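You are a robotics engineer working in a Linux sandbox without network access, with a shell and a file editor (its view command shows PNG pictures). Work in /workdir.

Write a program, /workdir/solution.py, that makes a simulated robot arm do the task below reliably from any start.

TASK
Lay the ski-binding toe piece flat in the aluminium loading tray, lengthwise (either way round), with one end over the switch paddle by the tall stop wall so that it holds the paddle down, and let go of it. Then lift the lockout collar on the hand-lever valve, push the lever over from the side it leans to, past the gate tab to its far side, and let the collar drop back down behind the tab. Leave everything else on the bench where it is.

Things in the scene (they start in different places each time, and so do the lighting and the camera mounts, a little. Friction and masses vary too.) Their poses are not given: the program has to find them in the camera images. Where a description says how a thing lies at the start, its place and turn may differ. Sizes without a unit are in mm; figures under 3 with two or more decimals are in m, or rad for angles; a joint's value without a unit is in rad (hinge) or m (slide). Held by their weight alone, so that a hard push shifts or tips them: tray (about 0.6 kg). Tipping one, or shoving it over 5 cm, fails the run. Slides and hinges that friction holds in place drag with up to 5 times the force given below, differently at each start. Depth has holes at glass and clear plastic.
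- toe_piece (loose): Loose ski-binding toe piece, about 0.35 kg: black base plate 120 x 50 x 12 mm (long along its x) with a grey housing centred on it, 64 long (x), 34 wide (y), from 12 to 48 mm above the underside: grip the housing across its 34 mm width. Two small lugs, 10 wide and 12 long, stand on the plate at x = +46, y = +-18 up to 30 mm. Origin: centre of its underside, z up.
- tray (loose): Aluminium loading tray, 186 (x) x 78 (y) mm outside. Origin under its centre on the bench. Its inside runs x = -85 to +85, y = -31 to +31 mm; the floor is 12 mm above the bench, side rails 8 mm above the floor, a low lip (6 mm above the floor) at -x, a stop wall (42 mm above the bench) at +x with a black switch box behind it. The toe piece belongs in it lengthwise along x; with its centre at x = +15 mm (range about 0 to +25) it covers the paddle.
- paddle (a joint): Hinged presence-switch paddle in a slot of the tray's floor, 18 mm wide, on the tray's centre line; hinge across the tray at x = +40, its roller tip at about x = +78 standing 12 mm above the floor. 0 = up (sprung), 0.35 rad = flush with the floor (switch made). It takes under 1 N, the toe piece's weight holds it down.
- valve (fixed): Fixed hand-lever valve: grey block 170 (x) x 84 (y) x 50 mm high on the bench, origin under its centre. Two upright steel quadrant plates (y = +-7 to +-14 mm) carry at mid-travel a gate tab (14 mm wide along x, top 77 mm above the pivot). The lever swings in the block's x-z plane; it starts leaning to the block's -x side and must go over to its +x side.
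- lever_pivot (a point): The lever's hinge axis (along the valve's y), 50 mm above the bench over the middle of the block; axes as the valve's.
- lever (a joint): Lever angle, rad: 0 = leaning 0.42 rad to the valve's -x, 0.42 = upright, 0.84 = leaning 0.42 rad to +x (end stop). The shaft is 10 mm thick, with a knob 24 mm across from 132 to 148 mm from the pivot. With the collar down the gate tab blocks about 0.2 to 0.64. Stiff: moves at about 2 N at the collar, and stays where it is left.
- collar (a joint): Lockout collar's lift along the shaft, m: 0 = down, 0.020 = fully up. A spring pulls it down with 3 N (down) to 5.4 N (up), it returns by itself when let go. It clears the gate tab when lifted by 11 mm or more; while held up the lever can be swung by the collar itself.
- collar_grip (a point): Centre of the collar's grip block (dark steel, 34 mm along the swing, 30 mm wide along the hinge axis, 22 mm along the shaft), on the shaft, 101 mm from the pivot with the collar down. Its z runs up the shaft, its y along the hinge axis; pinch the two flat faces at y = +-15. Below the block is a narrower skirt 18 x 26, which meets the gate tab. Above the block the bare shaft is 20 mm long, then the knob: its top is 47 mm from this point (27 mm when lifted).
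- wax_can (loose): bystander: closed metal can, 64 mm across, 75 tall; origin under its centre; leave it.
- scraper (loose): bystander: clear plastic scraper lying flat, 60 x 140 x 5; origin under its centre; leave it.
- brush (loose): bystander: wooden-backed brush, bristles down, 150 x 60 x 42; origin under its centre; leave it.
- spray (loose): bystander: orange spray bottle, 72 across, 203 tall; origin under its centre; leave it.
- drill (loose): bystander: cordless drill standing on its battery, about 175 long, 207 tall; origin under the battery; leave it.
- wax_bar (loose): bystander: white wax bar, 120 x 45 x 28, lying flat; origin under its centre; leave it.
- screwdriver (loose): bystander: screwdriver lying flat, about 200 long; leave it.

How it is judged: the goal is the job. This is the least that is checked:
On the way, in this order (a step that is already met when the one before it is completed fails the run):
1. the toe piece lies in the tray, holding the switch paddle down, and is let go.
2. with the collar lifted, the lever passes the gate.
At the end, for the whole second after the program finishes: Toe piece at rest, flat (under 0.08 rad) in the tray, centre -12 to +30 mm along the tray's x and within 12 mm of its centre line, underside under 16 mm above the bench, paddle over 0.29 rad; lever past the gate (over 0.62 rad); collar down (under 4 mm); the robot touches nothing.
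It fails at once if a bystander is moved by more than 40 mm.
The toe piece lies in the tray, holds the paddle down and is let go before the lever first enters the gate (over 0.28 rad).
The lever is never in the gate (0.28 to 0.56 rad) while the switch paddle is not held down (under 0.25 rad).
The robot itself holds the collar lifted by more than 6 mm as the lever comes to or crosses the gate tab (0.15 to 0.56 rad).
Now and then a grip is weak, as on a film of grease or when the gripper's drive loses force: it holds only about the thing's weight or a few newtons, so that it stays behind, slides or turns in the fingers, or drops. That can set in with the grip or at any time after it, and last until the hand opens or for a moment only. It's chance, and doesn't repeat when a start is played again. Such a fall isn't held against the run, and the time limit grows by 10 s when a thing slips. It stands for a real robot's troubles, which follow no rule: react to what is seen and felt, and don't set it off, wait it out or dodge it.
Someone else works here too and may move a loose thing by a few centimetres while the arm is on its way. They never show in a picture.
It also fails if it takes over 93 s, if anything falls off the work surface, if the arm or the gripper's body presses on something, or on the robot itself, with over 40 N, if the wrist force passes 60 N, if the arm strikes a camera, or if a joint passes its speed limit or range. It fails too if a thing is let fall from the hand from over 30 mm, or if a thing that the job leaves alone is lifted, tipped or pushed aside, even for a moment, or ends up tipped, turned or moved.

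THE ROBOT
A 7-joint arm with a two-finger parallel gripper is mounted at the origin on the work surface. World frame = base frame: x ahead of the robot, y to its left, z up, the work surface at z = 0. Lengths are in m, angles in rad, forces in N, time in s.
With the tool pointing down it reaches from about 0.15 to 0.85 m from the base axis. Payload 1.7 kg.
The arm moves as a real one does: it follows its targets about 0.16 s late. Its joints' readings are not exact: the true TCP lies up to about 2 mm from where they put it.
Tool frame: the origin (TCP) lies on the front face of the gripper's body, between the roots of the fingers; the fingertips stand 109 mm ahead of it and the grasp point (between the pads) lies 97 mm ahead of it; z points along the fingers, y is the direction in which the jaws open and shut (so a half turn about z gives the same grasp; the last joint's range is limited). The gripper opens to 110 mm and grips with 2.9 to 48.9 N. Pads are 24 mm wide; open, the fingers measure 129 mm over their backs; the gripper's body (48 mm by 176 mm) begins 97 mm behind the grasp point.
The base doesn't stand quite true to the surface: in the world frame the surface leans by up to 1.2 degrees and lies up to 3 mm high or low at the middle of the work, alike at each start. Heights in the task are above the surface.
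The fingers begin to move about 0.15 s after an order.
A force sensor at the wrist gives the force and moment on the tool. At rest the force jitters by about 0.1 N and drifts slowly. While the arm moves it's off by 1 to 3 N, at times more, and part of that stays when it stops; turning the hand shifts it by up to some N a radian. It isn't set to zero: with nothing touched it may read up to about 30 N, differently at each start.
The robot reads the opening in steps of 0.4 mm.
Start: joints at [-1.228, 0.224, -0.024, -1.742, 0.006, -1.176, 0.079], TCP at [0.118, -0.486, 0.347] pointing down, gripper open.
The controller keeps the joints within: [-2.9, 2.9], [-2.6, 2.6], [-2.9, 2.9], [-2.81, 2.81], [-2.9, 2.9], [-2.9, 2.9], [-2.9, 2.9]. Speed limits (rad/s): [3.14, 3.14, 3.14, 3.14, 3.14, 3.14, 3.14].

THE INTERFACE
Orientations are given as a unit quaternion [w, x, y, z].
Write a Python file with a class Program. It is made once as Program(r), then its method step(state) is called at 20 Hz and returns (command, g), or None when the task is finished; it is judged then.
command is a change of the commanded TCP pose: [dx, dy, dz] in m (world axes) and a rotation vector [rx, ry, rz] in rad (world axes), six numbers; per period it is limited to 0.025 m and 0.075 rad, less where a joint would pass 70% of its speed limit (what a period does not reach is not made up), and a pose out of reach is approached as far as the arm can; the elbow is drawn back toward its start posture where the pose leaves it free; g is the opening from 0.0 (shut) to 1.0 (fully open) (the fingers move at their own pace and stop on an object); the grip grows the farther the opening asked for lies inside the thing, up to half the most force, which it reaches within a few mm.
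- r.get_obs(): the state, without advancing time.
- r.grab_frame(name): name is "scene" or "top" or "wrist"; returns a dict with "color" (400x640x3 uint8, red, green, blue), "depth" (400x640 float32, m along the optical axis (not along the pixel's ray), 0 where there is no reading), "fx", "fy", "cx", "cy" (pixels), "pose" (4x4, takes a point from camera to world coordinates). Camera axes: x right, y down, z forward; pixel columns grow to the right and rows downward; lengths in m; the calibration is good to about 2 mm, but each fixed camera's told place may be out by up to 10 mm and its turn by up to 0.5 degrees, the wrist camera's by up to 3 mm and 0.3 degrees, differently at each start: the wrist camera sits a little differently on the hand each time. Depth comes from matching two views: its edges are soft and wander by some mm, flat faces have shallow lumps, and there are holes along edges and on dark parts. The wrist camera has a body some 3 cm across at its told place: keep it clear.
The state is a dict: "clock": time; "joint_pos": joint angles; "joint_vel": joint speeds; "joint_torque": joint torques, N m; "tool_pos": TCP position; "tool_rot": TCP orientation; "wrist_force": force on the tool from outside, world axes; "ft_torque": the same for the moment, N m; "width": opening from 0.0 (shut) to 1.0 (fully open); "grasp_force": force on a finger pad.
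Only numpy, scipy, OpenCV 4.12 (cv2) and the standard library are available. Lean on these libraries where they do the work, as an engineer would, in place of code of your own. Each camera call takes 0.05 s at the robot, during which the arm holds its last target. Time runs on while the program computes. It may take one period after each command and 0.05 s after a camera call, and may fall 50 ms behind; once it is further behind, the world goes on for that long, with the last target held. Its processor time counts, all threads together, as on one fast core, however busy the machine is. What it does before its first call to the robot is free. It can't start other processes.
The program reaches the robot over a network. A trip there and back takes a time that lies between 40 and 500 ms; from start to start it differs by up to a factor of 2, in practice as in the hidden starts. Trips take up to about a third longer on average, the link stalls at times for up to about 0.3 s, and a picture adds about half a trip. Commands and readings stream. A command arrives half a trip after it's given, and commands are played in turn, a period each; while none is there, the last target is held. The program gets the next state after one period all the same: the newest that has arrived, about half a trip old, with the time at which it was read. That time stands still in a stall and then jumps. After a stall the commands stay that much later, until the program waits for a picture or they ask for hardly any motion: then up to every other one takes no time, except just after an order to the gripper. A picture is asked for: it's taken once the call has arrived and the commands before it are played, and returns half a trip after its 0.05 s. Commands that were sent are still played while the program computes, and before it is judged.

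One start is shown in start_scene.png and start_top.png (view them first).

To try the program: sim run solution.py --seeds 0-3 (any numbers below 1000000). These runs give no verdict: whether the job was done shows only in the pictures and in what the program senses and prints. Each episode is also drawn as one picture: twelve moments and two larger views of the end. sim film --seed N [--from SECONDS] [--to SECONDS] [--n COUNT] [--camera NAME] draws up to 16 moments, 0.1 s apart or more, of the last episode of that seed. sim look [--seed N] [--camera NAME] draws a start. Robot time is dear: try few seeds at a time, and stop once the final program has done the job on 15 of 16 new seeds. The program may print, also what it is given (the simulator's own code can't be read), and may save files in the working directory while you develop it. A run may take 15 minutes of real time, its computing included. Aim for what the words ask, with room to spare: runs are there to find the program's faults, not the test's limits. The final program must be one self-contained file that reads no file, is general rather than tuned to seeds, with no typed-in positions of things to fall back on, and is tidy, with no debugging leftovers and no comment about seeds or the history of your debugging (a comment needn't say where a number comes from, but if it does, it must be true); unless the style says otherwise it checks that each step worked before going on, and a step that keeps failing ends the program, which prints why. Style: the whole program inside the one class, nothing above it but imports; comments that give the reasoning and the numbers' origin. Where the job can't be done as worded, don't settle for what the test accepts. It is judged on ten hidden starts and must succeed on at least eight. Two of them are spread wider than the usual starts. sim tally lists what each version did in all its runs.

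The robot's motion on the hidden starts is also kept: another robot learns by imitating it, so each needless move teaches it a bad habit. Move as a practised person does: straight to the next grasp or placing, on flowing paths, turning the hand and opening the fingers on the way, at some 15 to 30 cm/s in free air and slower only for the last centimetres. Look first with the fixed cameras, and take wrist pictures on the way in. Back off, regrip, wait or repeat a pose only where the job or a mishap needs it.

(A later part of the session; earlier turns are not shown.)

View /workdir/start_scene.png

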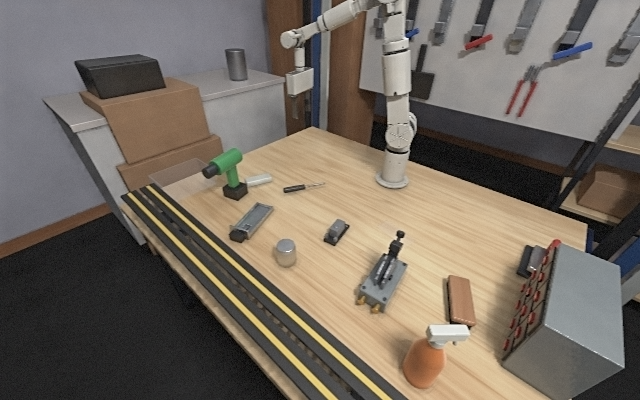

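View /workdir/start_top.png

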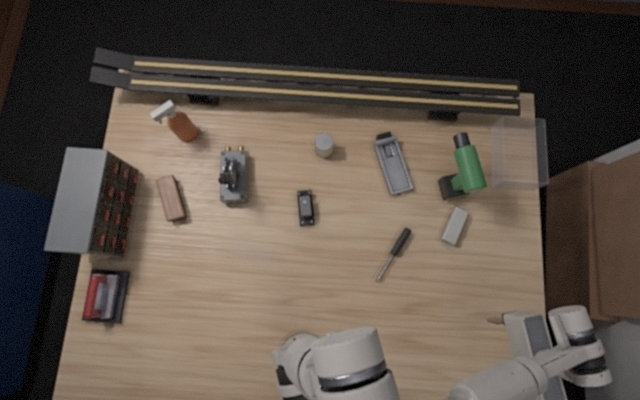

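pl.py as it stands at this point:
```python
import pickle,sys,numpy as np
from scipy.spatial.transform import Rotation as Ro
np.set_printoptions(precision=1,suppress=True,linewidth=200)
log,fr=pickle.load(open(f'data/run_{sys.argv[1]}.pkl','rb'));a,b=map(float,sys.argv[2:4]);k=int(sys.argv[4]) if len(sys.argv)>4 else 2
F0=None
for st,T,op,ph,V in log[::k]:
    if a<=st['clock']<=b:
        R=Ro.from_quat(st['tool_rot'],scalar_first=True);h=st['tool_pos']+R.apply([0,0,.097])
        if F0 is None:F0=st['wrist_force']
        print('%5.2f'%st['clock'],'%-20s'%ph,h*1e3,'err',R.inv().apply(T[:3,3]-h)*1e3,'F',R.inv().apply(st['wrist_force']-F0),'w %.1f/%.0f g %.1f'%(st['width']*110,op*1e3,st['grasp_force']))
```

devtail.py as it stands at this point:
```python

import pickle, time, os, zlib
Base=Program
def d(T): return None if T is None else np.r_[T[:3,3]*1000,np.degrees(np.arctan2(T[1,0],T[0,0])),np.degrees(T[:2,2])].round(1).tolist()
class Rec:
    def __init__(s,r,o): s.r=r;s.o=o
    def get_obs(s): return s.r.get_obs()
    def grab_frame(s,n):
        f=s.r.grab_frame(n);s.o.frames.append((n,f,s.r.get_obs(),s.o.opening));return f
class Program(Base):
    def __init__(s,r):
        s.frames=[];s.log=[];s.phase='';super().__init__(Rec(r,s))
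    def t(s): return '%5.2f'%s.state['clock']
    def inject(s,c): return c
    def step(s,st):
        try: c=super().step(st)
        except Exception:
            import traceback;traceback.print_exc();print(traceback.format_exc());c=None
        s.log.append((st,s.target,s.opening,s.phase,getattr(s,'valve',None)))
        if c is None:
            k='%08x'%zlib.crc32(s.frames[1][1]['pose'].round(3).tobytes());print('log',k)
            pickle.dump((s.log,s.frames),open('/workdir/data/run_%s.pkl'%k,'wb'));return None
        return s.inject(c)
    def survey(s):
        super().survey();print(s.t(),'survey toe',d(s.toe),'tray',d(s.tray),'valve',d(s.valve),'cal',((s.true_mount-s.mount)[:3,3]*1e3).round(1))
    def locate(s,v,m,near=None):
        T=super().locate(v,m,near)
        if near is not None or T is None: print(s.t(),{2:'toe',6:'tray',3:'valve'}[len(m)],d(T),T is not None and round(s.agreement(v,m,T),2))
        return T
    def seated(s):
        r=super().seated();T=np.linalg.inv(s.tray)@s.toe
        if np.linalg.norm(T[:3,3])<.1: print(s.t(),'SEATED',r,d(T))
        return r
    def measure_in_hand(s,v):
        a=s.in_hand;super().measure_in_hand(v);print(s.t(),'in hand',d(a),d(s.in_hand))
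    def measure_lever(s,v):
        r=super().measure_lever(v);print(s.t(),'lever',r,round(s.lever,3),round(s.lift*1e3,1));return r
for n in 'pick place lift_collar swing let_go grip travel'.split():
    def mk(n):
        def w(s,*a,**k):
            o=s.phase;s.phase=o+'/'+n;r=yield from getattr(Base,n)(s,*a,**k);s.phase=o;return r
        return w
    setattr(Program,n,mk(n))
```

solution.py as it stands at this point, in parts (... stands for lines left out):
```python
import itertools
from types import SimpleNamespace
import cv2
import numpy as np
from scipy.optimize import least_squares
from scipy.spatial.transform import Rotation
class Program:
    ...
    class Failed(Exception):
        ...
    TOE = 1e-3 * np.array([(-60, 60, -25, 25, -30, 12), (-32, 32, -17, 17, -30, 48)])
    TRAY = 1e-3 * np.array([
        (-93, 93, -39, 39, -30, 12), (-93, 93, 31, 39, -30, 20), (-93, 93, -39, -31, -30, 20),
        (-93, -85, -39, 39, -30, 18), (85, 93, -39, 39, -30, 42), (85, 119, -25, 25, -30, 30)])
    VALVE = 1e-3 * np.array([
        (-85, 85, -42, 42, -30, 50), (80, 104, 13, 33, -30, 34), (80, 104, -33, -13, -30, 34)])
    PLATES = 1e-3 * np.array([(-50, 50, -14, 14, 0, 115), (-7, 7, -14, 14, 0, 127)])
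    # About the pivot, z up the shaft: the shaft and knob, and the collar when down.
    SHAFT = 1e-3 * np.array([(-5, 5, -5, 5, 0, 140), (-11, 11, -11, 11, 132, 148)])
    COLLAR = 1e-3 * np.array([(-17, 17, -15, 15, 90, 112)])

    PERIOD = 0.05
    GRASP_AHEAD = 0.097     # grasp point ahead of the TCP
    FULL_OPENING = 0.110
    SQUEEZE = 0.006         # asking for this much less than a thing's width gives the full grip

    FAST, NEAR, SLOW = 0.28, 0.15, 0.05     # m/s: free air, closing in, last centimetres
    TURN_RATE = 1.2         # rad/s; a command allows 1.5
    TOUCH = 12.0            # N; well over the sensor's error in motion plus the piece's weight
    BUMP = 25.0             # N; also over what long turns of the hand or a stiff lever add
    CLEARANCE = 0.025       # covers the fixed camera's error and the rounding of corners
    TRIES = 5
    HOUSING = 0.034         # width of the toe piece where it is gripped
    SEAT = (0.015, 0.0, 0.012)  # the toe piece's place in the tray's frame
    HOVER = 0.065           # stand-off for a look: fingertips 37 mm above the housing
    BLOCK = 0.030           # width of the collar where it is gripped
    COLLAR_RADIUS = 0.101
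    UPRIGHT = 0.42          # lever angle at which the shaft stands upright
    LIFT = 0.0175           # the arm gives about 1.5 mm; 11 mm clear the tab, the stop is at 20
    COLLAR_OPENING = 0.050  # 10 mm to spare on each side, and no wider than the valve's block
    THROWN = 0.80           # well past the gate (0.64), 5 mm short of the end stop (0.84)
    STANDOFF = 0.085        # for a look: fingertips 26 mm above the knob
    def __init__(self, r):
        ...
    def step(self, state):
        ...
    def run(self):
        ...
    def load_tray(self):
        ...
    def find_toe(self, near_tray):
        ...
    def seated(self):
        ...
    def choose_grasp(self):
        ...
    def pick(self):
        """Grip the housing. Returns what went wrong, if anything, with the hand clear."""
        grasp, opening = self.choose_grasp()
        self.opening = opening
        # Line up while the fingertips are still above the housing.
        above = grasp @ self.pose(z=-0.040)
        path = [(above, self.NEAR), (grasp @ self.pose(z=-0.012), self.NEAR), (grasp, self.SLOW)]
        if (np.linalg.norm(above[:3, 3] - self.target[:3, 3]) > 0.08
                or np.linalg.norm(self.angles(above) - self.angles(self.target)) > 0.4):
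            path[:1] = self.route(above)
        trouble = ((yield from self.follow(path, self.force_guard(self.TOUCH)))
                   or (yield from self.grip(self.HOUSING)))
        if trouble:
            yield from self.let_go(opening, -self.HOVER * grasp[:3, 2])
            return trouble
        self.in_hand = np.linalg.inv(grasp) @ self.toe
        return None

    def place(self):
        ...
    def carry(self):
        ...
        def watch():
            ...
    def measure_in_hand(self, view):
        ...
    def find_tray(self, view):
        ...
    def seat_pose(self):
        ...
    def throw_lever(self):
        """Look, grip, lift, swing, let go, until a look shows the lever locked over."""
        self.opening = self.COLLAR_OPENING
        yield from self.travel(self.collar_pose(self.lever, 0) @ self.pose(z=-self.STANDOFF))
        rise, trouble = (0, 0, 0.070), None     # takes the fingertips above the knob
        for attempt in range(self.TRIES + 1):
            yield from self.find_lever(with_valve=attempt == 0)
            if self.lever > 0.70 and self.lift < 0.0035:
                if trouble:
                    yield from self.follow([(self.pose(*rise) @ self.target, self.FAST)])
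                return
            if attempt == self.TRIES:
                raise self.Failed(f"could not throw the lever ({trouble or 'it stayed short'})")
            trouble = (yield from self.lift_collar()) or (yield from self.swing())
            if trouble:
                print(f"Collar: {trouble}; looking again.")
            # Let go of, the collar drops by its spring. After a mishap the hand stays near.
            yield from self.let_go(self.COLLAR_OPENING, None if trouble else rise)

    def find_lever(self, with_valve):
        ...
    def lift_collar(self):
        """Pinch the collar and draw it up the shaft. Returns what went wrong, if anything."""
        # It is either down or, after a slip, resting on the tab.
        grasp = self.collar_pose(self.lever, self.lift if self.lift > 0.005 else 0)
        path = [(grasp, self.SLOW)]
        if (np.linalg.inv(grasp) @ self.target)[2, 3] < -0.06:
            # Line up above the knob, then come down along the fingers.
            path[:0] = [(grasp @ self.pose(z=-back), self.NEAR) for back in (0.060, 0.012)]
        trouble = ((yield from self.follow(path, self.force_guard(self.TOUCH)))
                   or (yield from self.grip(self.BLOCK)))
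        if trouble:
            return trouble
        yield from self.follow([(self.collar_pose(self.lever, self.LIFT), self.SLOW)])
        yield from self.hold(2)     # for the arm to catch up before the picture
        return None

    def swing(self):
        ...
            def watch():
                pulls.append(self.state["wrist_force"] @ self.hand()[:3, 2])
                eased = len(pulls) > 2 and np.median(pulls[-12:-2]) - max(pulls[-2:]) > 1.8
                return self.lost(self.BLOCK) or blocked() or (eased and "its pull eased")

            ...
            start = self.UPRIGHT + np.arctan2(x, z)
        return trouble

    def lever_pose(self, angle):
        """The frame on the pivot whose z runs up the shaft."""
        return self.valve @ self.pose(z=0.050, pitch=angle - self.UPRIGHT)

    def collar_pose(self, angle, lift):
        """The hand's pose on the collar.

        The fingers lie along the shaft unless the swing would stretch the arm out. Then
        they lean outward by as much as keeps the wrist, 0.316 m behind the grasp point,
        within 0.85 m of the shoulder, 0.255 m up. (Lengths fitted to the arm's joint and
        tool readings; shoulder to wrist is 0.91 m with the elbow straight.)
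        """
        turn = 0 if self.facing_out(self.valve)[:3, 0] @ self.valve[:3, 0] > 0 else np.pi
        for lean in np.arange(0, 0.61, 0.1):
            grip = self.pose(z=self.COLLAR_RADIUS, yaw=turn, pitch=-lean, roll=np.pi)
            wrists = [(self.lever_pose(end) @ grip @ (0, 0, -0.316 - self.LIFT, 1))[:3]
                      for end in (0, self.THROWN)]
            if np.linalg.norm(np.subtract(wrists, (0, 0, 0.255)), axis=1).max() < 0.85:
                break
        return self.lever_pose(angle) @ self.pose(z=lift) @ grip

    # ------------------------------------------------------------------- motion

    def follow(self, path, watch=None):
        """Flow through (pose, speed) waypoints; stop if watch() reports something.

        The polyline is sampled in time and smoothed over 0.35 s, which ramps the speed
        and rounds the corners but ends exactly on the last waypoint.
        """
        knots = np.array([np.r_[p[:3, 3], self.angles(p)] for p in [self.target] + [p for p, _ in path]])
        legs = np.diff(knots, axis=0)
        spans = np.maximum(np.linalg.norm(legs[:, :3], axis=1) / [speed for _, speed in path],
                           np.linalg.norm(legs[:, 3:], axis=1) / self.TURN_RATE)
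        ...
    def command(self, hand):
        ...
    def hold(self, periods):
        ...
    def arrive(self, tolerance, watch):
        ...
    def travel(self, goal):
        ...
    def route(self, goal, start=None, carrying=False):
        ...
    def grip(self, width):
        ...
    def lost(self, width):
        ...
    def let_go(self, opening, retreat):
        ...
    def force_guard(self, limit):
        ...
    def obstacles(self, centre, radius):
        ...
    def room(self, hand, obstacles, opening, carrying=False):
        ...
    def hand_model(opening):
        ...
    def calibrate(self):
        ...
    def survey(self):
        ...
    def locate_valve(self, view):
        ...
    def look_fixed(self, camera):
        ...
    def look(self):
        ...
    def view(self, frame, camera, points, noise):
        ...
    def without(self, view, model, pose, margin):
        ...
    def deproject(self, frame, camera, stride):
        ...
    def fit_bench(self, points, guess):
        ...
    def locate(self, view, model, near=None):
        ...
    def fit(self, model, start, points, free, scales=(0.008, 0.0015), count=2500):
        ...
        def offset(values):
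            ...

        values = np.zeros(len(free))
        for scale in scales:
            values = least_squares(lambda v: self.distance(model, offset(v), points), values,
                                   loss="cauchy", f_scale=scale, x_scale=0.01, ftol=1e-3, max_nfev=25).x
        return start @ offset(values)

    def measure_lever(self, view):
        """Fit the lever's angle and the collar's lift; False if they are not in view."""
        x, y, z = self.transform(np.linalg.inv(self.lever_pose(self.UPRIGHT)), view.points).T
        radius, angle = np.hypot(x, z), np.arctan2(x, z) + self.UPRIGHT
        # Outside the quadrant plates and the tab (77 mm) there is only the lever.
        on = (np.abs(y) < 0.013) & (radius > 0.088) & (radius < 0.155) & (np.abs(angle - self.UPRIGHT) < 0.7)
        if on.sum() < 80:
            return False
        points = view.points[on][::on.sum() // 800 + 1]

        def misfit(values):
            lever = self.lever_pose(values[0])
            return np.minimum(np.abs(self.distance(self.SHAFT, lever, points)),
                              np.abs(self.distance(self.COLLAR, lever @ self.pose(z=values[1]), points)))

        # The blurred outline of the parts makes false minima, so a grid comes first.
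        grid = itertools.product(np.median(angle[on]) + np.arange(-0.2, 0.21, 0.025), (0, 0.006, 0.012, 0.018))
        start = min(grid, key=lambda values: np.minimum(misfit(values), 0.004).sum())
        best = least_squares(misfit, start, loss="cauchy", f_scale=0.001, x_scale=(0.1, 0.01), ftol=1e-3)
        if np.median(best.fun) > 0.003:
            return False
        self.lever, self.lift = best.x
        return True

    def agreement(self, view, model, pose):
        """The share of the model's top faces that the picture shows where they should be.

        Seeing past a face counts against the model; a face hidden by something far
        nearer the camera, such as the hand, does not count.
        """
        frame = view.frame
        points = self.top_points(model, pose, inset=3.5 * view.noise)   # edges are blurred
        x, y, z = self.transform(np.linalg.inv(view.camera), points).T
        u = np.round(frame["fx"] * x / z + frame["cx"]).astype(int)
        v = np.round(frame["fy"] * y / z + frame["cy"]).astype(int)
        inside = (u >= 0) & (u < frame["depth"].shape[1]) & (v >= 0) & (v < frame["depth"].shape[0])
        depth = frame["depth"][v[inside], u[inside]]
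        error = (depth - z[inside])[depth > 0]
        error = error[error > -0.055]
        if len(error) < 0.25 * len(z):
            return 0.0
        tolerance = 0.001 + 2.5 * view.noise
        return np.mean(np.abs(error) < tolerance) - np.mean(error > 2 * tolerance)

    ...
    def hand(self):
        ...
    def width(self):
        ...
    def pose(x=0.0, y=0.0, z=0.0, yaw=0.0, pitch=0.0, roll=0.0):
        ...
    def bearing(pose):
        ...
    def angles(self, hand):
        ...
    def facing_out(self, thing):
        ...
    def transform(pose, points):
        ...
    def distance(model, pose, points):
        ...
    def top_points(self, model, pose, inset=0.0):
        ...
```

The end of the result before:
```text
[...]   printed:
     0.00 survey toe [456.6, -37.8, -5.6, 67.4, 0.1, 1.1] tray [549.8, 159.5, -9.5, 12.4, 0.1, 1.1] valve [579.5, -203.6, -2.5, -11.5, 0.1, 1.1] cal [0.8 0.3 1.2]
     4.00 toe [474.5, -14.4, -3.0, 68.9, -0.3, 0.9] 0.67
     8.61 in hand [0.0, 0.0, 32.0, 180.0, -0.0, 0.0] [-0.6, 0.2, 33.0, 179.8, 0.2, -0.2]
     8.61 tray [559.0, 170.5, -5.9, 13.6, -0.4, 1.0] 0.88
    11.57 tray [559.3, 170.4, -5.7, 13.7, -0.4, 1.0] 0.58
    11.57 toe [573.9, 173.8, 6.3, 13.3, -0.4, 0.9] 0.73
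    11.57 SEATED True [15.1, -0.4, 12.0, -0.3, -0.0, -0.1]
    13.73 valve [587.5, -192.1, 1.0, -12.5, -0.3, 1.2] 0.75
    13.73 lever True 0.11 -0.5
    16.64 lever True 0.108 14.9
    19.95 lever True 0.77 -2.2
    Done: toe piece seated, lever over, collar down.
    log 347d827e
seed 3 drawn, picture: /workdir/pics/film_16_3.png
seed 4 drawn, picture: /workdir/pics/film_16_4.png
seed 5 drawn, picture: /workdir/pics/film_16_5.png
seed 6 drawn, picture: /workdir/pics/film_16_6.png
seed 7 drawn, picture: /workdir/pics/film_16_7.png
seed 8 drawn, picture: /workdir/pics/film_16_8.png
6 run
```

```bash
cd /workdir; cat > lv.py <<'E'
import pickle,sys,numpy as np,cv2
from solution import Program as P
class R:
    def grab_frame(s,n): return s.f
    def get_obs(s): return s.st
def load(k):
    log,fr=pickle.load(open(f'data/run_{k}.pkl','rb'))
    r=R();p=P(r);p.state=log[0][0];p.target=p.hand();r.f=fr[0][1];p.calibrate();p.valve=log[-1][4]
    return p,r,log,fr
if __name__=='__main__':
  rows=[]
  for a in sys.argv[1:]:
    k,i=a.split(':');p,r,log,fr=load(k)
    _,r.f,r.st,p.opening=fr[int(i)];v=p.look();ok=p.measure_lever(v);print(a,ok,p.lever,p.lift)
    L=p.transform(np.linalg.inv(p.lever_pose(p.lever)),v.points)*1000;L=L[(abs(L[:,1])<13)&(abs(L[:,0])<50)&(L[:,2]>60)&(L[:,2]<160)]
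    im=np.full((400,400,3),255,np.uint8);im[(4*(160-L[:,2])).astype(int),(4*(L[:,0]+50)).astype(int)]=0
    for b in np.vstack([p.SHAFT,p.COLLAR+[0,0,0,0,p.lift,p.lift]])*1000: cv2.rectangle(im,(int(4*(b[0]+50)),int(4*(160-b[4]))),(int(4*(b[1]+50)),int(4*(160-b[5]))),(255,0,255))
    d=r.f['depth'];dd=cv2.applyColorMap(np.clip((d-.1)*900,0,255).astype(np.uint8),cv2.COLORMAP_TURBO)
    rows.append(np.hstack([r.f['color'][...,::-1],dd,im]))
  cv2.imwrite('m.png',np.vstack(rows))
E
python3 lv.py f780befd:7 f780befd:8 347d827e:7 347d827e:6; python3 pl.py 7224add0 16.5 19 1;python3 pl.py f780befd 19.9 23 3
```

View /workdir/m.png

```text
f780befd:7 True 0.8319856005151394 0.018208600584407587
f780befd:8 True 0.7740373960956949 0.017988797696623114
347d827e:7 True 0.7698953483583498 -0.0021830623300056287
347d827e:6 True 0.10764854987714303 0.014945088650529825
16.62 /swing               [503.7 315.6 155.5] err [ 0.2 -0.5  0.6] F [0. 0. 0.] w 30.0/24 g 24.4
16.68 /swing               [503.7 315.7 155.5] err [ 1.5 -0.5  0.7] F [-0.1  0.1  0.1] w 30.0/24 g 24.4
16.73 /swing               [503.7 315.7 155.5] err [ 3.7 -0.5  0.8] F [0.  0.2 0. ] w 30.0/24 g 24.4
16.77 /swing               [503.6 315.7 155.6] err [ 6.6 -0.5  1. ] F [-0.1  0.3  0. ] w 30.0/24 g 24.4
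16.82 /swing               [503.6 315.7 155.5] err [10.  -0.5  1.3] F [-0.1  0.4 -0.1] w 30.0/24 g 24.4
16.88 /swing               [503.6 315.7 155.6] err [13.5 -0.5  1.6] F [-0.1  0.4 -0. ] w 30.0/24 g 24.4
16.93 /swing               [503.6 315.7 155.7] err [16.9 -0.5  2.2] F [0.3 0.7 0. ] w 30.0/24 g 24.4
16.98 /swing               [503.6 315.7 155.9] err [20.3 -0.4  3. ] F [-0.2  0.6 -0.3] w 30.0/24 g 24.4
17.02 /swing               [503.8 315.6 156. ] err [23.6 -0.5  3.5] F [-2.8 -0.  -1.1] w 30.0/24 g 24.4
17.07 /swing               [504.2 315.5 156.1] err [26.6 -0.4  3.9] F [-3.4  0.4 -0.7] w 30.0/24 g 24.4
17.12 /swing               [505.6 315.3 156.4] err [28.6 -0.4  4.2] F [-3.   1.3 -1. ] w 30.0/24 g 24.4
17.18 /swing               [507.8 314.9 157. ] err [29.8 -0.5  4.4] F [-2.5  1.2 -0.3] w 30.0/24 g 24.5
17.23 /swing               [510.7 314.4 157.7] err [30.3 -0.5  4.5] F [-3.3  1.2 -0.3] w 30.0/24 g 24.5
17.27 /swing               [513.8 313.8 158.3] err [30.5 -0.6  4.4] F [-3.6  1.6 -1.4] w 30.0/24 g 24.5
17.32 /swing               [517.1 313.1 158.9] err [30.6 -0.7  4.3] F [-4.8  1.9 -1.6] w 30.0/24 g 24.5
17.38 /swing               [520.5 312.5 159.3] err [30.7 -0.7  4.2] F [-4.5  1.8 -1.5] w 30.0/24 g 24.5
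17.43 /swing               [523.9 311.9 159.7] err [30.7 -0.8  4.1] F [-5.   1.8 -0.9] w 30.0/24 g 24.5
17.48 /swing               [527.4 311.2 160. ] err [30.7 -0.9  4. ] F [-5.   1.7  0.3] w 30.0/24 g 24.5
17.52 /swing               [530.8 310.5 160.2] err [30.7 -0.9  3.9] F [-4.8  2.4 -0.5] w 30.0/24 g 24.5
17.57 /swing               [534.2 309.9 160.4] err [30.7 -1.   3.8] F [-5.5  2.7  0.1] w 30.0/24 g 24.5
17.62 /swing               [537.7 309.2 160.4] err [30.6 -1.   3.8] F [-5.4  2.8  0.4] w 30.0/24 g 24.5
17.68 /swing               [541.2 308.6 160.3] err [30.6 -1.1  3.7] F [-5.8  2.8  1.6] w 30.0/24 g 24.5
17.73 /swing               [544.6 307.9 160.2] err [30.5 -1.1  3.7] F [-4.9  2.9  0.9] w 30.0/24 g 24.5
17.77 /swing               [548.1 307.3 160. ] err [30.  -1.2  3.5] F [-5.3  2.4  2.1] w 30.0/24 g 24.5
17.82 /swing               [551.5 306.6 159.6] err [28.9 -1.2  3.1] F [-5.9  3.3  1.8] w 30.0/24 g 24.5
17.88 /swing               [554.9 306.  159.2] err [26.9 -1.2  2.6] F [-5.   4.   1.5] w 30.0/24 g 24.5
17.92 /swing               [557.8 305.4 158.8] err [24.7 -1.3  2.1] F [-4.9  3.7  1.5] w 30.0/24 g 24.5
17.98 /swing               [561.7 304.7 158. ] err [20.9 -1.3  1.4] F [-5.   3.7  1.9] w 30.0/24 g 24.5
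18.02 /swing               [565.1 304.1 157.3] err [17.4 -1.3  0.8] F [-5.5  3.   0.5] w 30.0/24 g 24.5
18.07 /swing               [568.5 303.4 156.4] err [13.9 -1.3  0.4] F [-5.3  4.2  1.6] w 30.0/24 g 24.5
18.12 /swing               [571.7 302.8 155.5] err [10.5 -1.3 -0. ] F [-6.   3.9  1.2] w 30.0/24 g 24.5
18.18 /swing               [574.6 302.3 154.4] err [ 7.4 -1.4 -0.3] F [-6.9  3.8  0.6] w 30.0/24 g 24.5
18.62 /swing               [581.  301.1 152.4] err [ 0.5 -1.4 -0.3] F [-6.   3.6  2. ] w 30.0/24 g 24.5
18.67 /swing               [581.  301.1 152.5] err [ 0.5 -1.4 -0.2] F [-6.   3.7  2.3] w 30.0/24 g 24.5
18.72 /swing               [581.1 301.1 152.6] err [ 0.5 -1.4 -0.1] F [-6.   3.6  2.2] w 30.0/24 g 24.5
18.77 /swing               [581.1 301.1 152.6] err [ 0.5 -1.4 -0.1] F [-6.   3.7  2.1] w 30.0/24 g 24.5
18.82 /swing               [581.1 301.1 152.6] err [ 0.5 -1.4 -0.1] F [-5.8  3.7  2.2] w 30.0/24 g 24.5
18.87 /swing               [581.1 301.1 152.6] err [ 0.5 -1.4 -0.1] F [-5.8  3.7  2.2] w 30.0/24 g 24.5
18.92 /let_go              [581.1 301.1 152.6] err [ 0.5 -1.4 -0.1] F [-5.8  3.7  2.2] w 30.0/50 g 24.5
18.97 /let_go              [581.1 301.1 152.6] err [ 0.5 -1.4 -0.1] F [-5.8  3.7  2.2] w 30.0/50 g 24.5
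19.99 /lift_collar         [563.7 404.6 221.3] err [ 1.3 -0.3 -0.5] F [0. 0. 0.] w 49.9/50 g 0.0
20.13 /lift_collar         [563.6 404.6 221.8] err [15.  -0.8  2. ] F [ 0.2  0.  -0.1] w 49.9/50 g 0.0
20.29 /lift_collar         [564.1 404.8 222.9] err [29.3 -1.4 12.5] F [-0.1  0.   0. ] w 49.9/50 g 0.0
20.44 /lift_collar         [569.9 408.4 221. ] err [24.1 -1.3 33.6] F [-0.5 -0.   0.1] w 49.9/50 g 0.0
20.58 /lift_collar         [579.7 414.8 210.1] err [ 9.3 -0.3 46.6] F [ 0.3  0.7 -0.4] w 49.9/50 g 0.0
20.74 /lift_collar         [580.1 416.4 190.4] err [ 0.8  1.1 38.4] F [ 0.5  0.5 -0.9] w 49.9/50 g 0.0
20.89 /lift_collar         [573.4 413.  171.5] err [ 0.2  1.8 21.9] F [ 0.4 -0.5  0.1] w 49.9/50 g 0.0
21.03 /lift_collar/grip    [569.  410.  160.1] err [0.5 1.6 9.5] F [0.3 0.1 0.5] w 49.9/24 g 0.0
21.18 /lift_collar/grip    [567.3 408.  154.1] err [0.3 0.9 3. ] F [ 0.4  0.4 -0.1] w 49.9/24 g 0.0
21.34 /lift_collar/grip    [567.1 407.1 152.2] err [0.1 0.2 1. ] F [ 0.1  0.1 -0. ] w 49.9/24 g 0.0
21.49 /lift_collar/grip    [567.2 406.8 151.9] err [ 0.1 -0.1  0.7] F [-0.   0.1 -0.2] w 36.3/24 g 0.0
21.64 /let_go              [567.5 406.1 151.9] err [ 0.1 -0.8  0.7] F [ 0.5  1.6 -0.5] w 24.6/50 g 0.9
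21.79 /let_go              [567.6 406.  151.9] err [ 0.1 -1.   0.7] F [ 0.5  1.4 -0.9] w 24.2/50 g 2.3
21.93 /let_go              [567.6 406.  151.9] err [ 0.1 -1.   0.7] F [ 0.7  0.2 -1.4] w 24.6/50 g 0.5
22.40 /lift_collar         [567.  406.6 151.9] err [-1.1 -0.1  0.7] F [0.4 0.3 0.1] w 49.9/50 g 0.0
22.56 /lift_collar         [567.  406.6 151.9] err [-5.4 -0.1  1. ] F [0.4 0.2 0. ] w 49.9/50 g 0.0
22.71 /lift_collar         [566.8 406.6 150.9] err [-6.9 -0.1  0. ] F [1.2 0.3 0. ] w 49.9/50 g 0.0
22.85 /lift_collar/grip    [564.2 405.1 151.6] err [-3.8 -0.1 -0.6] F [ 0.5 -0.3  0. ] w 49.9/24 g 0.0
```

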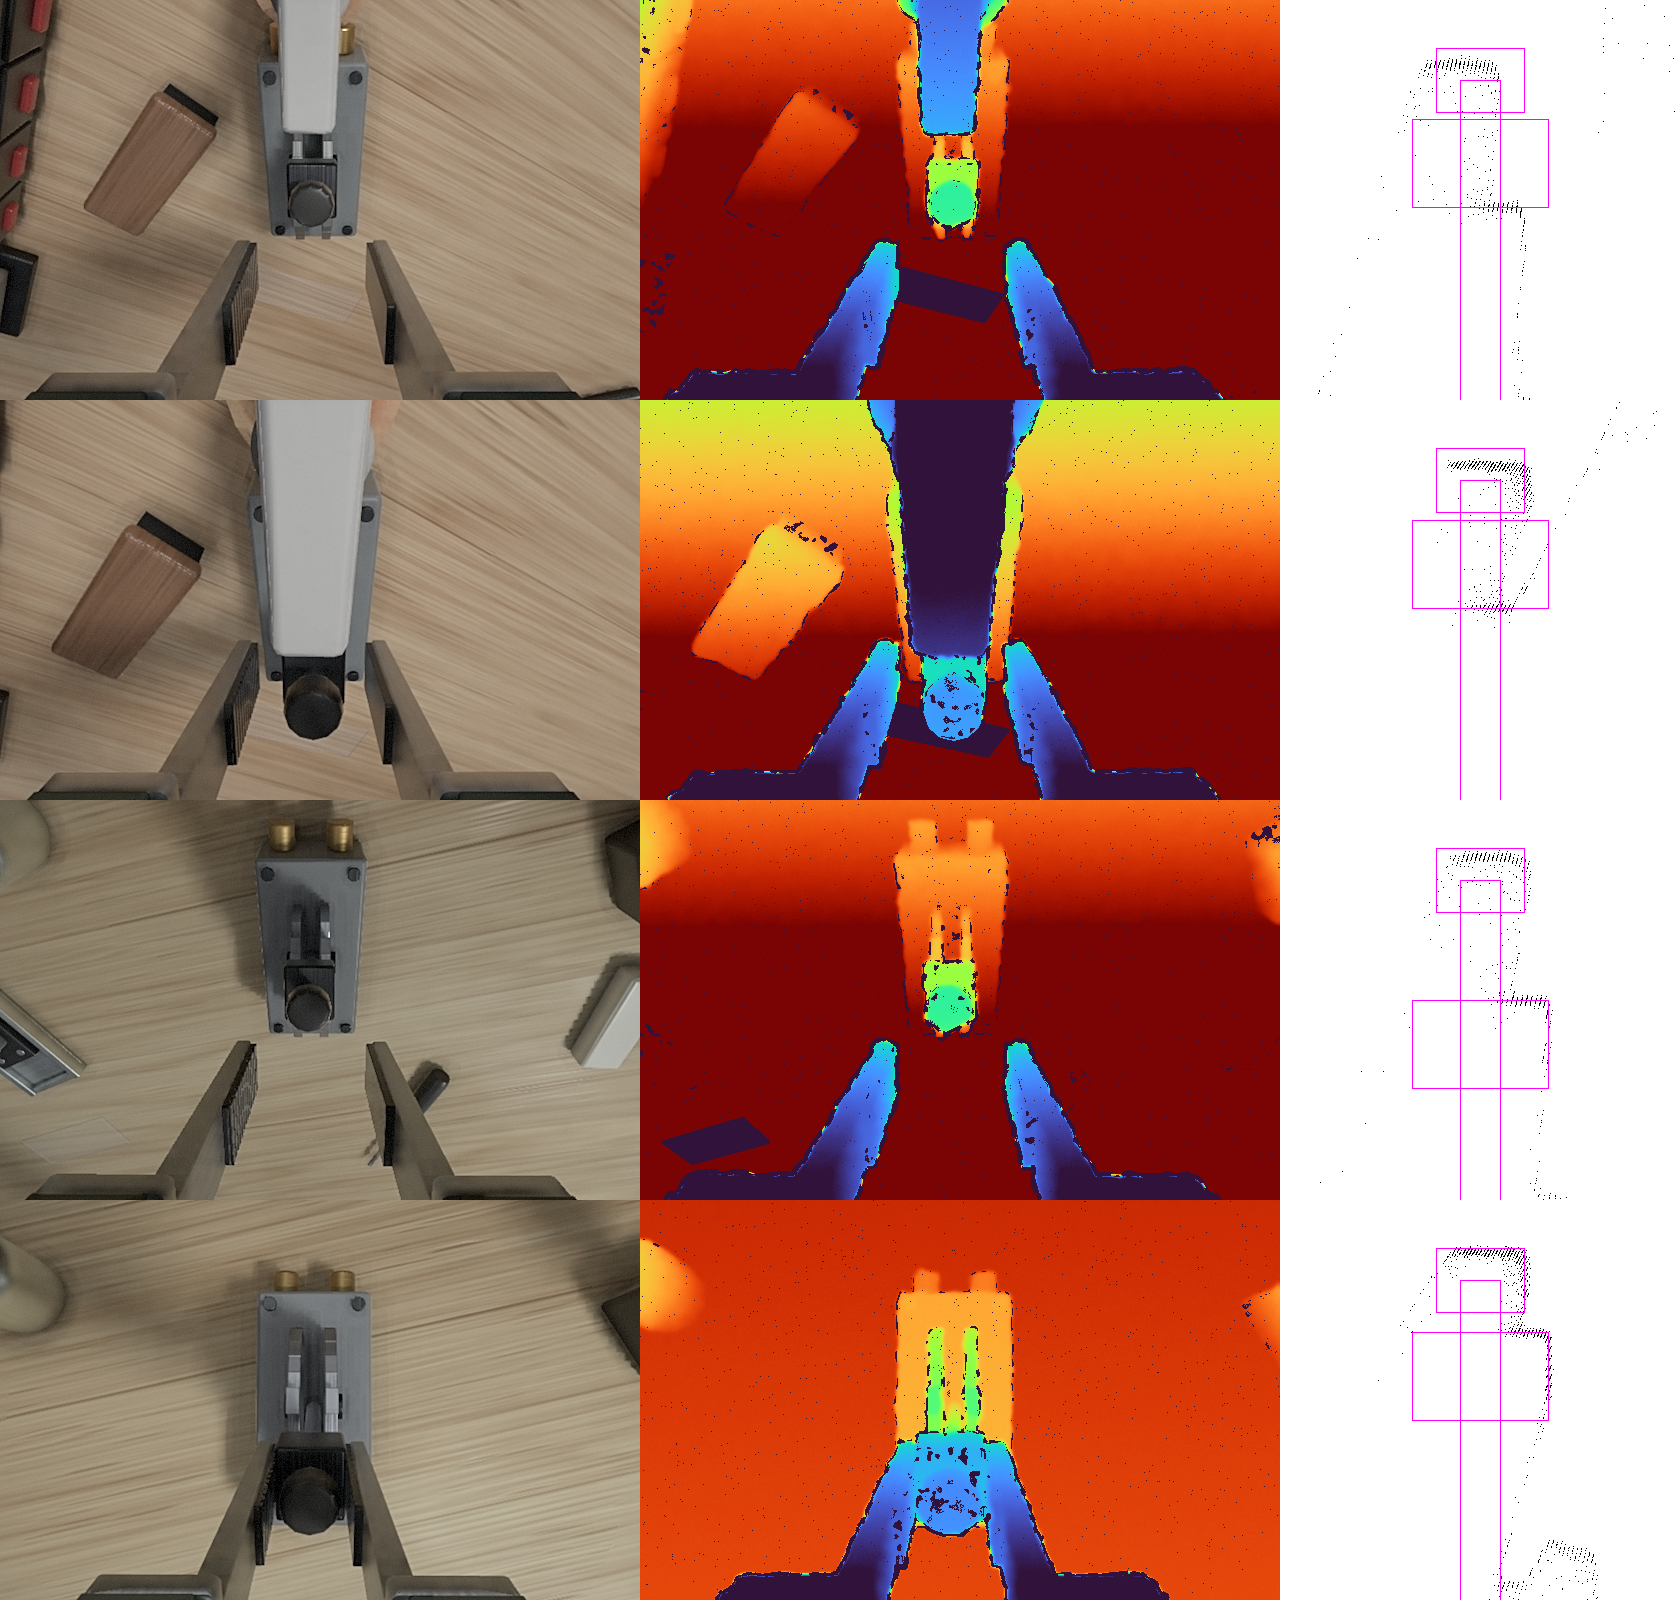

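```bash
cd /workdir; cat > ed.py <<'E'
s=open('solution.py').read()
def rep(a,b):
    global s
    assert s.count(a)==1,a
    s=s.replace(a,b)
def between(a,b,new):
    global s
    i=s.index(a);j=s.index(b,i);s=s[:i]+new+s[j:]
def save(): open('solution.py','w').write(s)
E
python3 - <<'E'
exec(open('ed.py').read())
rep("(-17, 17, -15, 15, 90, 112)","(-17, 17, -15, 15, 50, 112)")
rep("(-11, 11, -11, 11, 132, 148)","(-11, 11, -11, 11, 134, 148)")
between("    def measure_lever","    def agreement",'''    def measure_lever(self, view):
        """Fit the lever's angle and the collar's lift; False if they are not in view."""
        x, y, z = self.transform(np.linalg.inv(self.lever_pose(self.UPRIGHT)), view.points).T
        radius, angle = np.hypot(x, z), np.arctan2(x, z) + self.UPRIGHT
        # Outside the quadrant plates and the tab (77 mm) there is only the lever.
        on = (np.abs(y) < 0.013) & (radius > 0.088) & (radius < 0.155) & (np.abs(angle - self.UPRIGHT) < 0.65)
        knob = on & (radius > 0.139)
        if knob.sum() < 30 or (on & ~knob).sum() < 30:
            return False
        points = view.points[on][::on.sum() // 800 + 1]

        def misfit(values):
            # The lift is counted from the knob, whose own shift along the shaft takes
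            # up the few mm by which the arm's readings differ from pose to pose.
            angle, lift, shift = values
            lever = self.lever_pose(angle) @ self.pose(z=shift)
            return np.abs(np.minimum(self.distance(self.SHAFT, lever, points),
                                     self.distance(self.COLLAR, lever @ self.pose(z=lift), points)))

        # The blurred outline of the parts makes false minima, so a grid comes first.
        grid = itertools.product(np.median(angle[knob]) + np.arange(-0.1, 0.11, 0.025),
                                 np.arange(0, 0.021, 0.003), [np.percentile(radius[knob], 70) - 0.148])
        start = min(grid, key=lambda values: np.minimum(misfit(values), 0.003).sum())
        best = least_squares(misfit, start, loss="cauchy", f_scale=0.001, x_scale=(0.1, 0.01, 0.01), ftol=1e-3)
        if np.median(best.fun) > 0.003:
            return False
        self.lever, self.lift, _ = best.x
        return True

''')
between("    def collar_pose","    # ------------------------------------------------------------------- motion",'''    def collar_pose(self, angle, lift):
        return self.lever_pose(angle) @ self.pose(z=lift) @ self.collar_grip

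    def choose_collar_grip(self):
        """The hand on the lowered collar, in the lever's frame.

        The fingers lie along the shaft if they can. They lean, by as little as will do,
        if the swing would bring the hand within 25 mm of a bystander, or the wrist
        (0.316 m behind the grasp point) over 0.85 m from the shoulder (0.255 m up).
        Those lengths were fitted to the arm's readings; it is straight at 0.91 m.
        """
        turn = 0 if self.facing_out(self.valve)[:3, 0] @ self.valve[:3, 0] > 0 else np.pi
        nearby = self.clutter[np.linalg.norm(self.clutter - self.valve[:3, 3], axis=1) < 0.35]
        options = []
        for lean in np.arange(0, 0.61, 0.1):
            grip = self.pose(z=self.COLLAR_RADIUS, yaw=turn, pitch=-lean, roll=np.pi)
            hands = [self.lever_pose(angle) @ self.pose(z=self.LIFT) @ grip
                     for angle in (self.lever, self.THROWN)]
            reach = max(np.linalg.norm(hand[:3, 3] - 0.316 * hand[:3, 2] - (0, 0, 0.255)) for hand in hands)
            room = min(self.room(hand, nearby, self.COLLAR_OPENING) for hand in hands)
            options.append((max(reach - 0.85, 0) + max(self.CLEARANCE - room, 0) + 0.005 * lean, grip))
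        return min(options, key=lambda option: option[0])[1]

''')
rep('''        self.opening = self.COLLAR_OPENING
''','''        self.opening, self.collar_grip = self.COLLAR_OPENING, self.choose_collar_grip()
''')
rep('''        trouble = ((yield from self.follow(path, self.force_guard(self.TOUCH)))
                   or (yield from self.grip(self.BLOCK)))''','''        self.free_force = np.array(self.state["wrist_force"])
        trouble = ((yield from self.follow(path, self.force_guard(self.TOUCH)))
                   or (yield from self.grip(self.BLOCK)))''')
rep('''pulls.append(self.state["wrist_force"] @''','''pulls.append((self.state["wrist_force"] - self.free_force) @''')
save()
E
cat > t2.py <<'E'
from lv import *
import glob
from scipy.spatial.transform import Rotation as Ro
for fn in sorted(glob.glob('data/run_*')):
    k=fn[9:17];p,r,log,fr=load(k);o=[]
    r.f=fr[1][1];p.survey();g=p.choose_collar_grip();p.collar_grip=g
    room=p.room(p.collar_pose(.8,.0175),p.clutter,.05)
    p.valve=log[-1][4]
    for i in range(5,len(fr)):
        _,r.f,r.st,p.opening=fr[i];ok=p.measure_lever(p.look());o.append((ok,round(float(p.lever),3),round(float(p.lift)*1e3,1)))
    i0=[i for i,l in enumerate(log) if 'lift_collar' in l[3]][0];F0=log[i0][0]['wrist_force']
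    pu=[(l[0]['wrist_force']-F0)@Ro.from_quat(l[0]['tool_rot'],scalar_first=True).apply([0,0,1]) for l in log if l[3]=='/swing']
    e=[np.median(pu[:n][-12:-2])-max(pu[:n][-2:]) for n in range(3,len(pu))]
    print(k,'lean %.1f room %.0f'%(np.arccos(-g[2,2]),room*1e3),o,'pull %.1f..%.1f eased %.1f'%(min(pu),max(pu),max(e)))
E
python3 t2.py
```

```text
347d827e lean 0.0 room 141 [(True, 0.111, 0.3), (True, 0.108, 16.1), (True, 0.772, 0.4)] pull 4.9..6.9 eased 0.9
7224add0 lean 0.0 room 76 [(True, 0.115, 0.1), (True, 0.114, 16.9), (True, 0.788, 18.3), (True, 0.79, -0.0)] pull 5.1..7.9 eased 1.5
78631bc7 lean 0.0 room 124 [(True, 0.134, 0.2), (True, 0.131, 15.7), (True, 0.774, 0.3)] pull 4.6..6.8 eased 1.0
88913efd lean 0.0 room 111 [(True, 0.123, 0.3), (True, 0.122, 15.3), (True, 0.773, 0.1)] pull 5.9..7.3 eased 0.8
8cfb1fbe lean 0.0 room 57 [(True, 0.151, 0.2), (True, 0.15, 16.6), (True, 0.764, 0.3)] pull 4.7..6.5 eased 0.5
b0865b0a lean 0.0 room 37 [(True, 0.085, 0.2), (True, 0.087, 14.8), (True, 0.772, 0.2)] pull 4.8..7.3 eased 0.8
f01f56bd lean 0.0 room 129 [(True, 0.122, 0.1), (True, 0.131, 14.0), (True, 0.787, 0.0)] pull 6.7..8.2 eased 0.7
f780befd lean 0.0 room 35 [(True, 0.1, -0.2), (True, 0.105, 16.5), (True, 0.775, 0.0), (True, 0.778, 0.4), (True, 0.78, 0.1), (True, 0.781, 0.1), (True, 0.783, 0.1)] pull 4.8..6.7 eased 0.9
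```

```bash
cd /workdir; sed -i 's/max(pulls\[-2:\]) > 1.8/max(pulls[-2:]) > 2.0/' solution.py
cat > inj.py <<'E'
import sys
# usage: out  "phase:step:duration:width" ...
ev=[(a.split(':')[0],*map(float,a.split(':')[1:])) for a in sys.argv[2:]]
open(sys.argv[1],'w').write(open('solution.py').read()+open('devtail.py').read()+f'''
EV={ev}
def inject(s,c):
    s.cnt=getattr(s,'cnt',{{}});s.act=getattr(s,'act',0)
    s.cnt[s.phase]=s.cnt.get(s.phase,0)+1
    for ph,n,dur,w in EV:
        if s.phase==ph and s.cnt[ph]==n: s.act=dur;s.w=w;print(s.t(),'INJECT',ph,d(s.target))
    if s.act>0:
        s.act-=1;return c[0],max(c[1],s.w/110)
    return c
Program.inject=inject
''')
E
python3 inj.py i1.py /place:1:9:37 /lift_collar:22:6:32; python3 inj.py i2.py /place:16:5:38 /swing:14:3:31.5;  python3 inj.py i3.py /place:38:5:38 /swing:1:3:31.5
sim run i1.py --seeds 9; sim run i2.py --seeds 10; sim run i3.py --seeds 4
```

```text
seed 9: ran (27.8 s, 0.43 s of it while the program computed)
  peaks (forces smoothed over 0.04 s; joint_speed as a share of its limit): {'wrist_N': 7.27, 'joint_speed': 0.51}; upsets: ['toe_piece was moved 22 mm at 3.3 s']
  printed:
     0.00 survey toe [443.1, 55.7, -9.6, 71.3, -0.1, 1.3] tray [458.9, -322.2, -0.9, 12.0, -0.1, 1.3] valve [648.8, 138.2, -11.2, 20.3, -0.1, 1.3] cal [ 0.4 -2.1  0.9]
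     4.01 toe [415.4, 52.4, -4.6, 73.2, -0.4, 0.9] 0.71
     5.71 INJECT /place [415.2, 52.9, 27.6, -106.8, 0.4, -0.9]
    Toe piece: it slipped from the fingers; looking again.
     7.72 tray None False
     7.72 toe [417.3, 50.3, -4.7, 75.1, -0.0, 1.1] 0.7
    12.28 in hand [0.0, -0.0, 32.0, 180.0, -0.0, 0.0] [-1.4, 0.2, 32.3, 180.0, 0.3, 0.1]
    12.28 tray [457.7, -317.0, 0.9, 13.1, -0.5, 1.0] 0.89
    14.94 tray [456.7, -316.9, 0.6, 13.1, -0.5, 1.1] 0.56
    14.94 toe [471.8, -313.3, 12.8, 12.9, -0.5, 1.1] 0.77
    14.94 SEATED True [15.5, -0.1, 12.1, -0.2, -0.0, -0.0]
    17.35 valve [647.0, 147.0, -4.7, 22.2, -0.6, 0.9] 0.73
    17.35 lever True 0.081 0.1
    18.95 INJECT /lift_collar [614.2, 136.6, 140.9, 22.6, 18.2, 6.3]
    20.06 lever True 0.082 5.8
    Collar: it is not up in the fingers; looking again.
    20.88 lever True 0.081 0.0
    23.29 lever True 0.081 16.8
    26.40 lever True 0.775 -0.1
    Done: toe piece seated, lever over, collar down.
    log dae03eb6
seed 9 drawn, picture: /workdir/pics/film_17_9.png
1 run
seed 10: ran (27.54 s, 0.67 s of it while the program computed)
  peaks (forces smoothed over 0.04 s; joint_speed as a share of its limit): {'wrist_N': 8.19, 'joint_speed': 0.4}
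  printed:
     0.00 survey toe [485.2, -54.9, -3.9, 113.9, -0.2, 1.1] tray [650.7, 185.2, -7.8, -17.8, -0.2, 1.1] valve [660.4, -198.1, -0.4, 38.5, -0.2, 1.1] cal [ 2.   1.  -1.3]
     3.87 toe [484.9, -43.6, -2.7, 116.8, -0.3, 0.6] 0.75
     6.22 INJECT /place [568.9, 46.5, 79.2, -39.7, 0.2, -0.8]
    Toe piece: it slipped from the fingers; looking again.
     8.08 tray [649.0, 197.5, -6.1, -15.7, -0.4, 0.7] 0.89
     8.08 toe [597.6, 59.3, -4.6, 140.8, 0.0, 0.7] 0.77
    11.35 in hand [0.0, 0.0, 32.0, 180.0, 0.0, 0.0] [-0.2, -0.7, 31.9, 179.9, -0.1, 0.3]
    11.35 tray [649.1, 197.0, -6.1, -15.7, -0.4, 0.7] 0.89
    14.11 tray [649.6, 196.8, -6.3, -15.4, -0.5, 0.8] 0.57
    14.11 toe [663.1, 192.3, 6.0, 164.4, -0.2, 0.7] 0.79
    14.11 SEATED True [14.4, -0.9, 12.1, 179.8, 0.3, 0.0]
    16.48 valve [659.9, -186.2, -0.4, 41.3, -0.3, 1.0] 0.77
    16.48 lever True 0.118 0.3
    19.25 lever True 0.121 16.5
    19.90 INJECT /swing [661.0, -181.5, 167.9, 41.3, -0.7, -1.9]
    20.71 lever True 0.444 7.6
    Collar: it is not up in the fingers; looking again.
    21.52 lever True 0.546 7.4
    23.77 lever True 0.545 17.1
    26.14 lever True 0.763 0.3
    Done: toe piece seated, lever over, collar down.
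    log 2c8b5f39
seed 10 drawn, picture: /workdir/pics/film_18_10.png
1 run
seed 4: ran (25.39 s, 0.57 s of it while the program computed)
  peaks (forces smoothed over 0.04 s; joint_speed as a share of its limit): {'wrist_N': 47.62, 'joint_speed': 0.32}
  printed:
     0.00 survey toe [567.3, -61.4, -4.7, 4.9, -0.1, 1.0] tray [603.2, 229.8, -9.7, -19.9, -0.1, 1.0] valve [607.3, -199.2, -2.1, 1.9, -0.1, 1.0] cal [-0.1 -0.9 -2.3]
     3.85 toe [570.4, -56.4, -3.1, 10.5, -0.3, 0.6] 0.76
     7.50 in hand [-0.0, 0.0, 32.0, 0.0, 0.0, 0.0] [-0.3, 0.4, 32.5, -0.1, 0.4, -0.0]
     7.50 tray [604.2, 236.1, -7.4, -18.9, -0.3, 0.8] 0.86
     8.05 INJECT /place [615.9, 225.2, 70.4, -19.1, 0.7, -0.9]
    Toe piece: the hand met an unexpected force; lining it up again.
     9.86 in hand [-0.3, 0.4, 32.5, -0.1, 0.4, -0.0] [0.4, -0.4, 44.8, 1.2, 1.0, -0.2]
     9.86 tray [605.0, 235.0, -7.7, -18.8, -0.4, 0.8] 0.81
    12.47 tray [604.0, 236.0, -7.5, -18.6, -0.3, 0.8] 0.59
    12.47 toe [619.9, 229.4, 4.9, 162.6, -0.4, 0.6] 0.8
    12.47 SEATED True [17.2, -1.3, 12.2, -178.9, 0.0, -0.2]
    14.78 valve [612.7, -195.2, -0.9, 3.5, -0.3, 1.1] 0.73
    14.78 lever True 0.106 0.3
    17.43 lever True 0.11 15.7
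    17.43 INJECT /swing [575.5, -194.2, 161.7, 3.8, 17.9, -0.0]
    18.14 lever True 0.123 -0.1
    Collar: it is not up in the fingers; looking again.
    18.84 lever True 0.178 0.0
    21.15 lever True 0.18 16.9
    24.01 lever True 0.767 0.0
    Done: toe piece seated, lever over, collar down.
    log 88913efd
seed 4 drawn, picture: /workdir/pics/film_19_4.png
1 run
```

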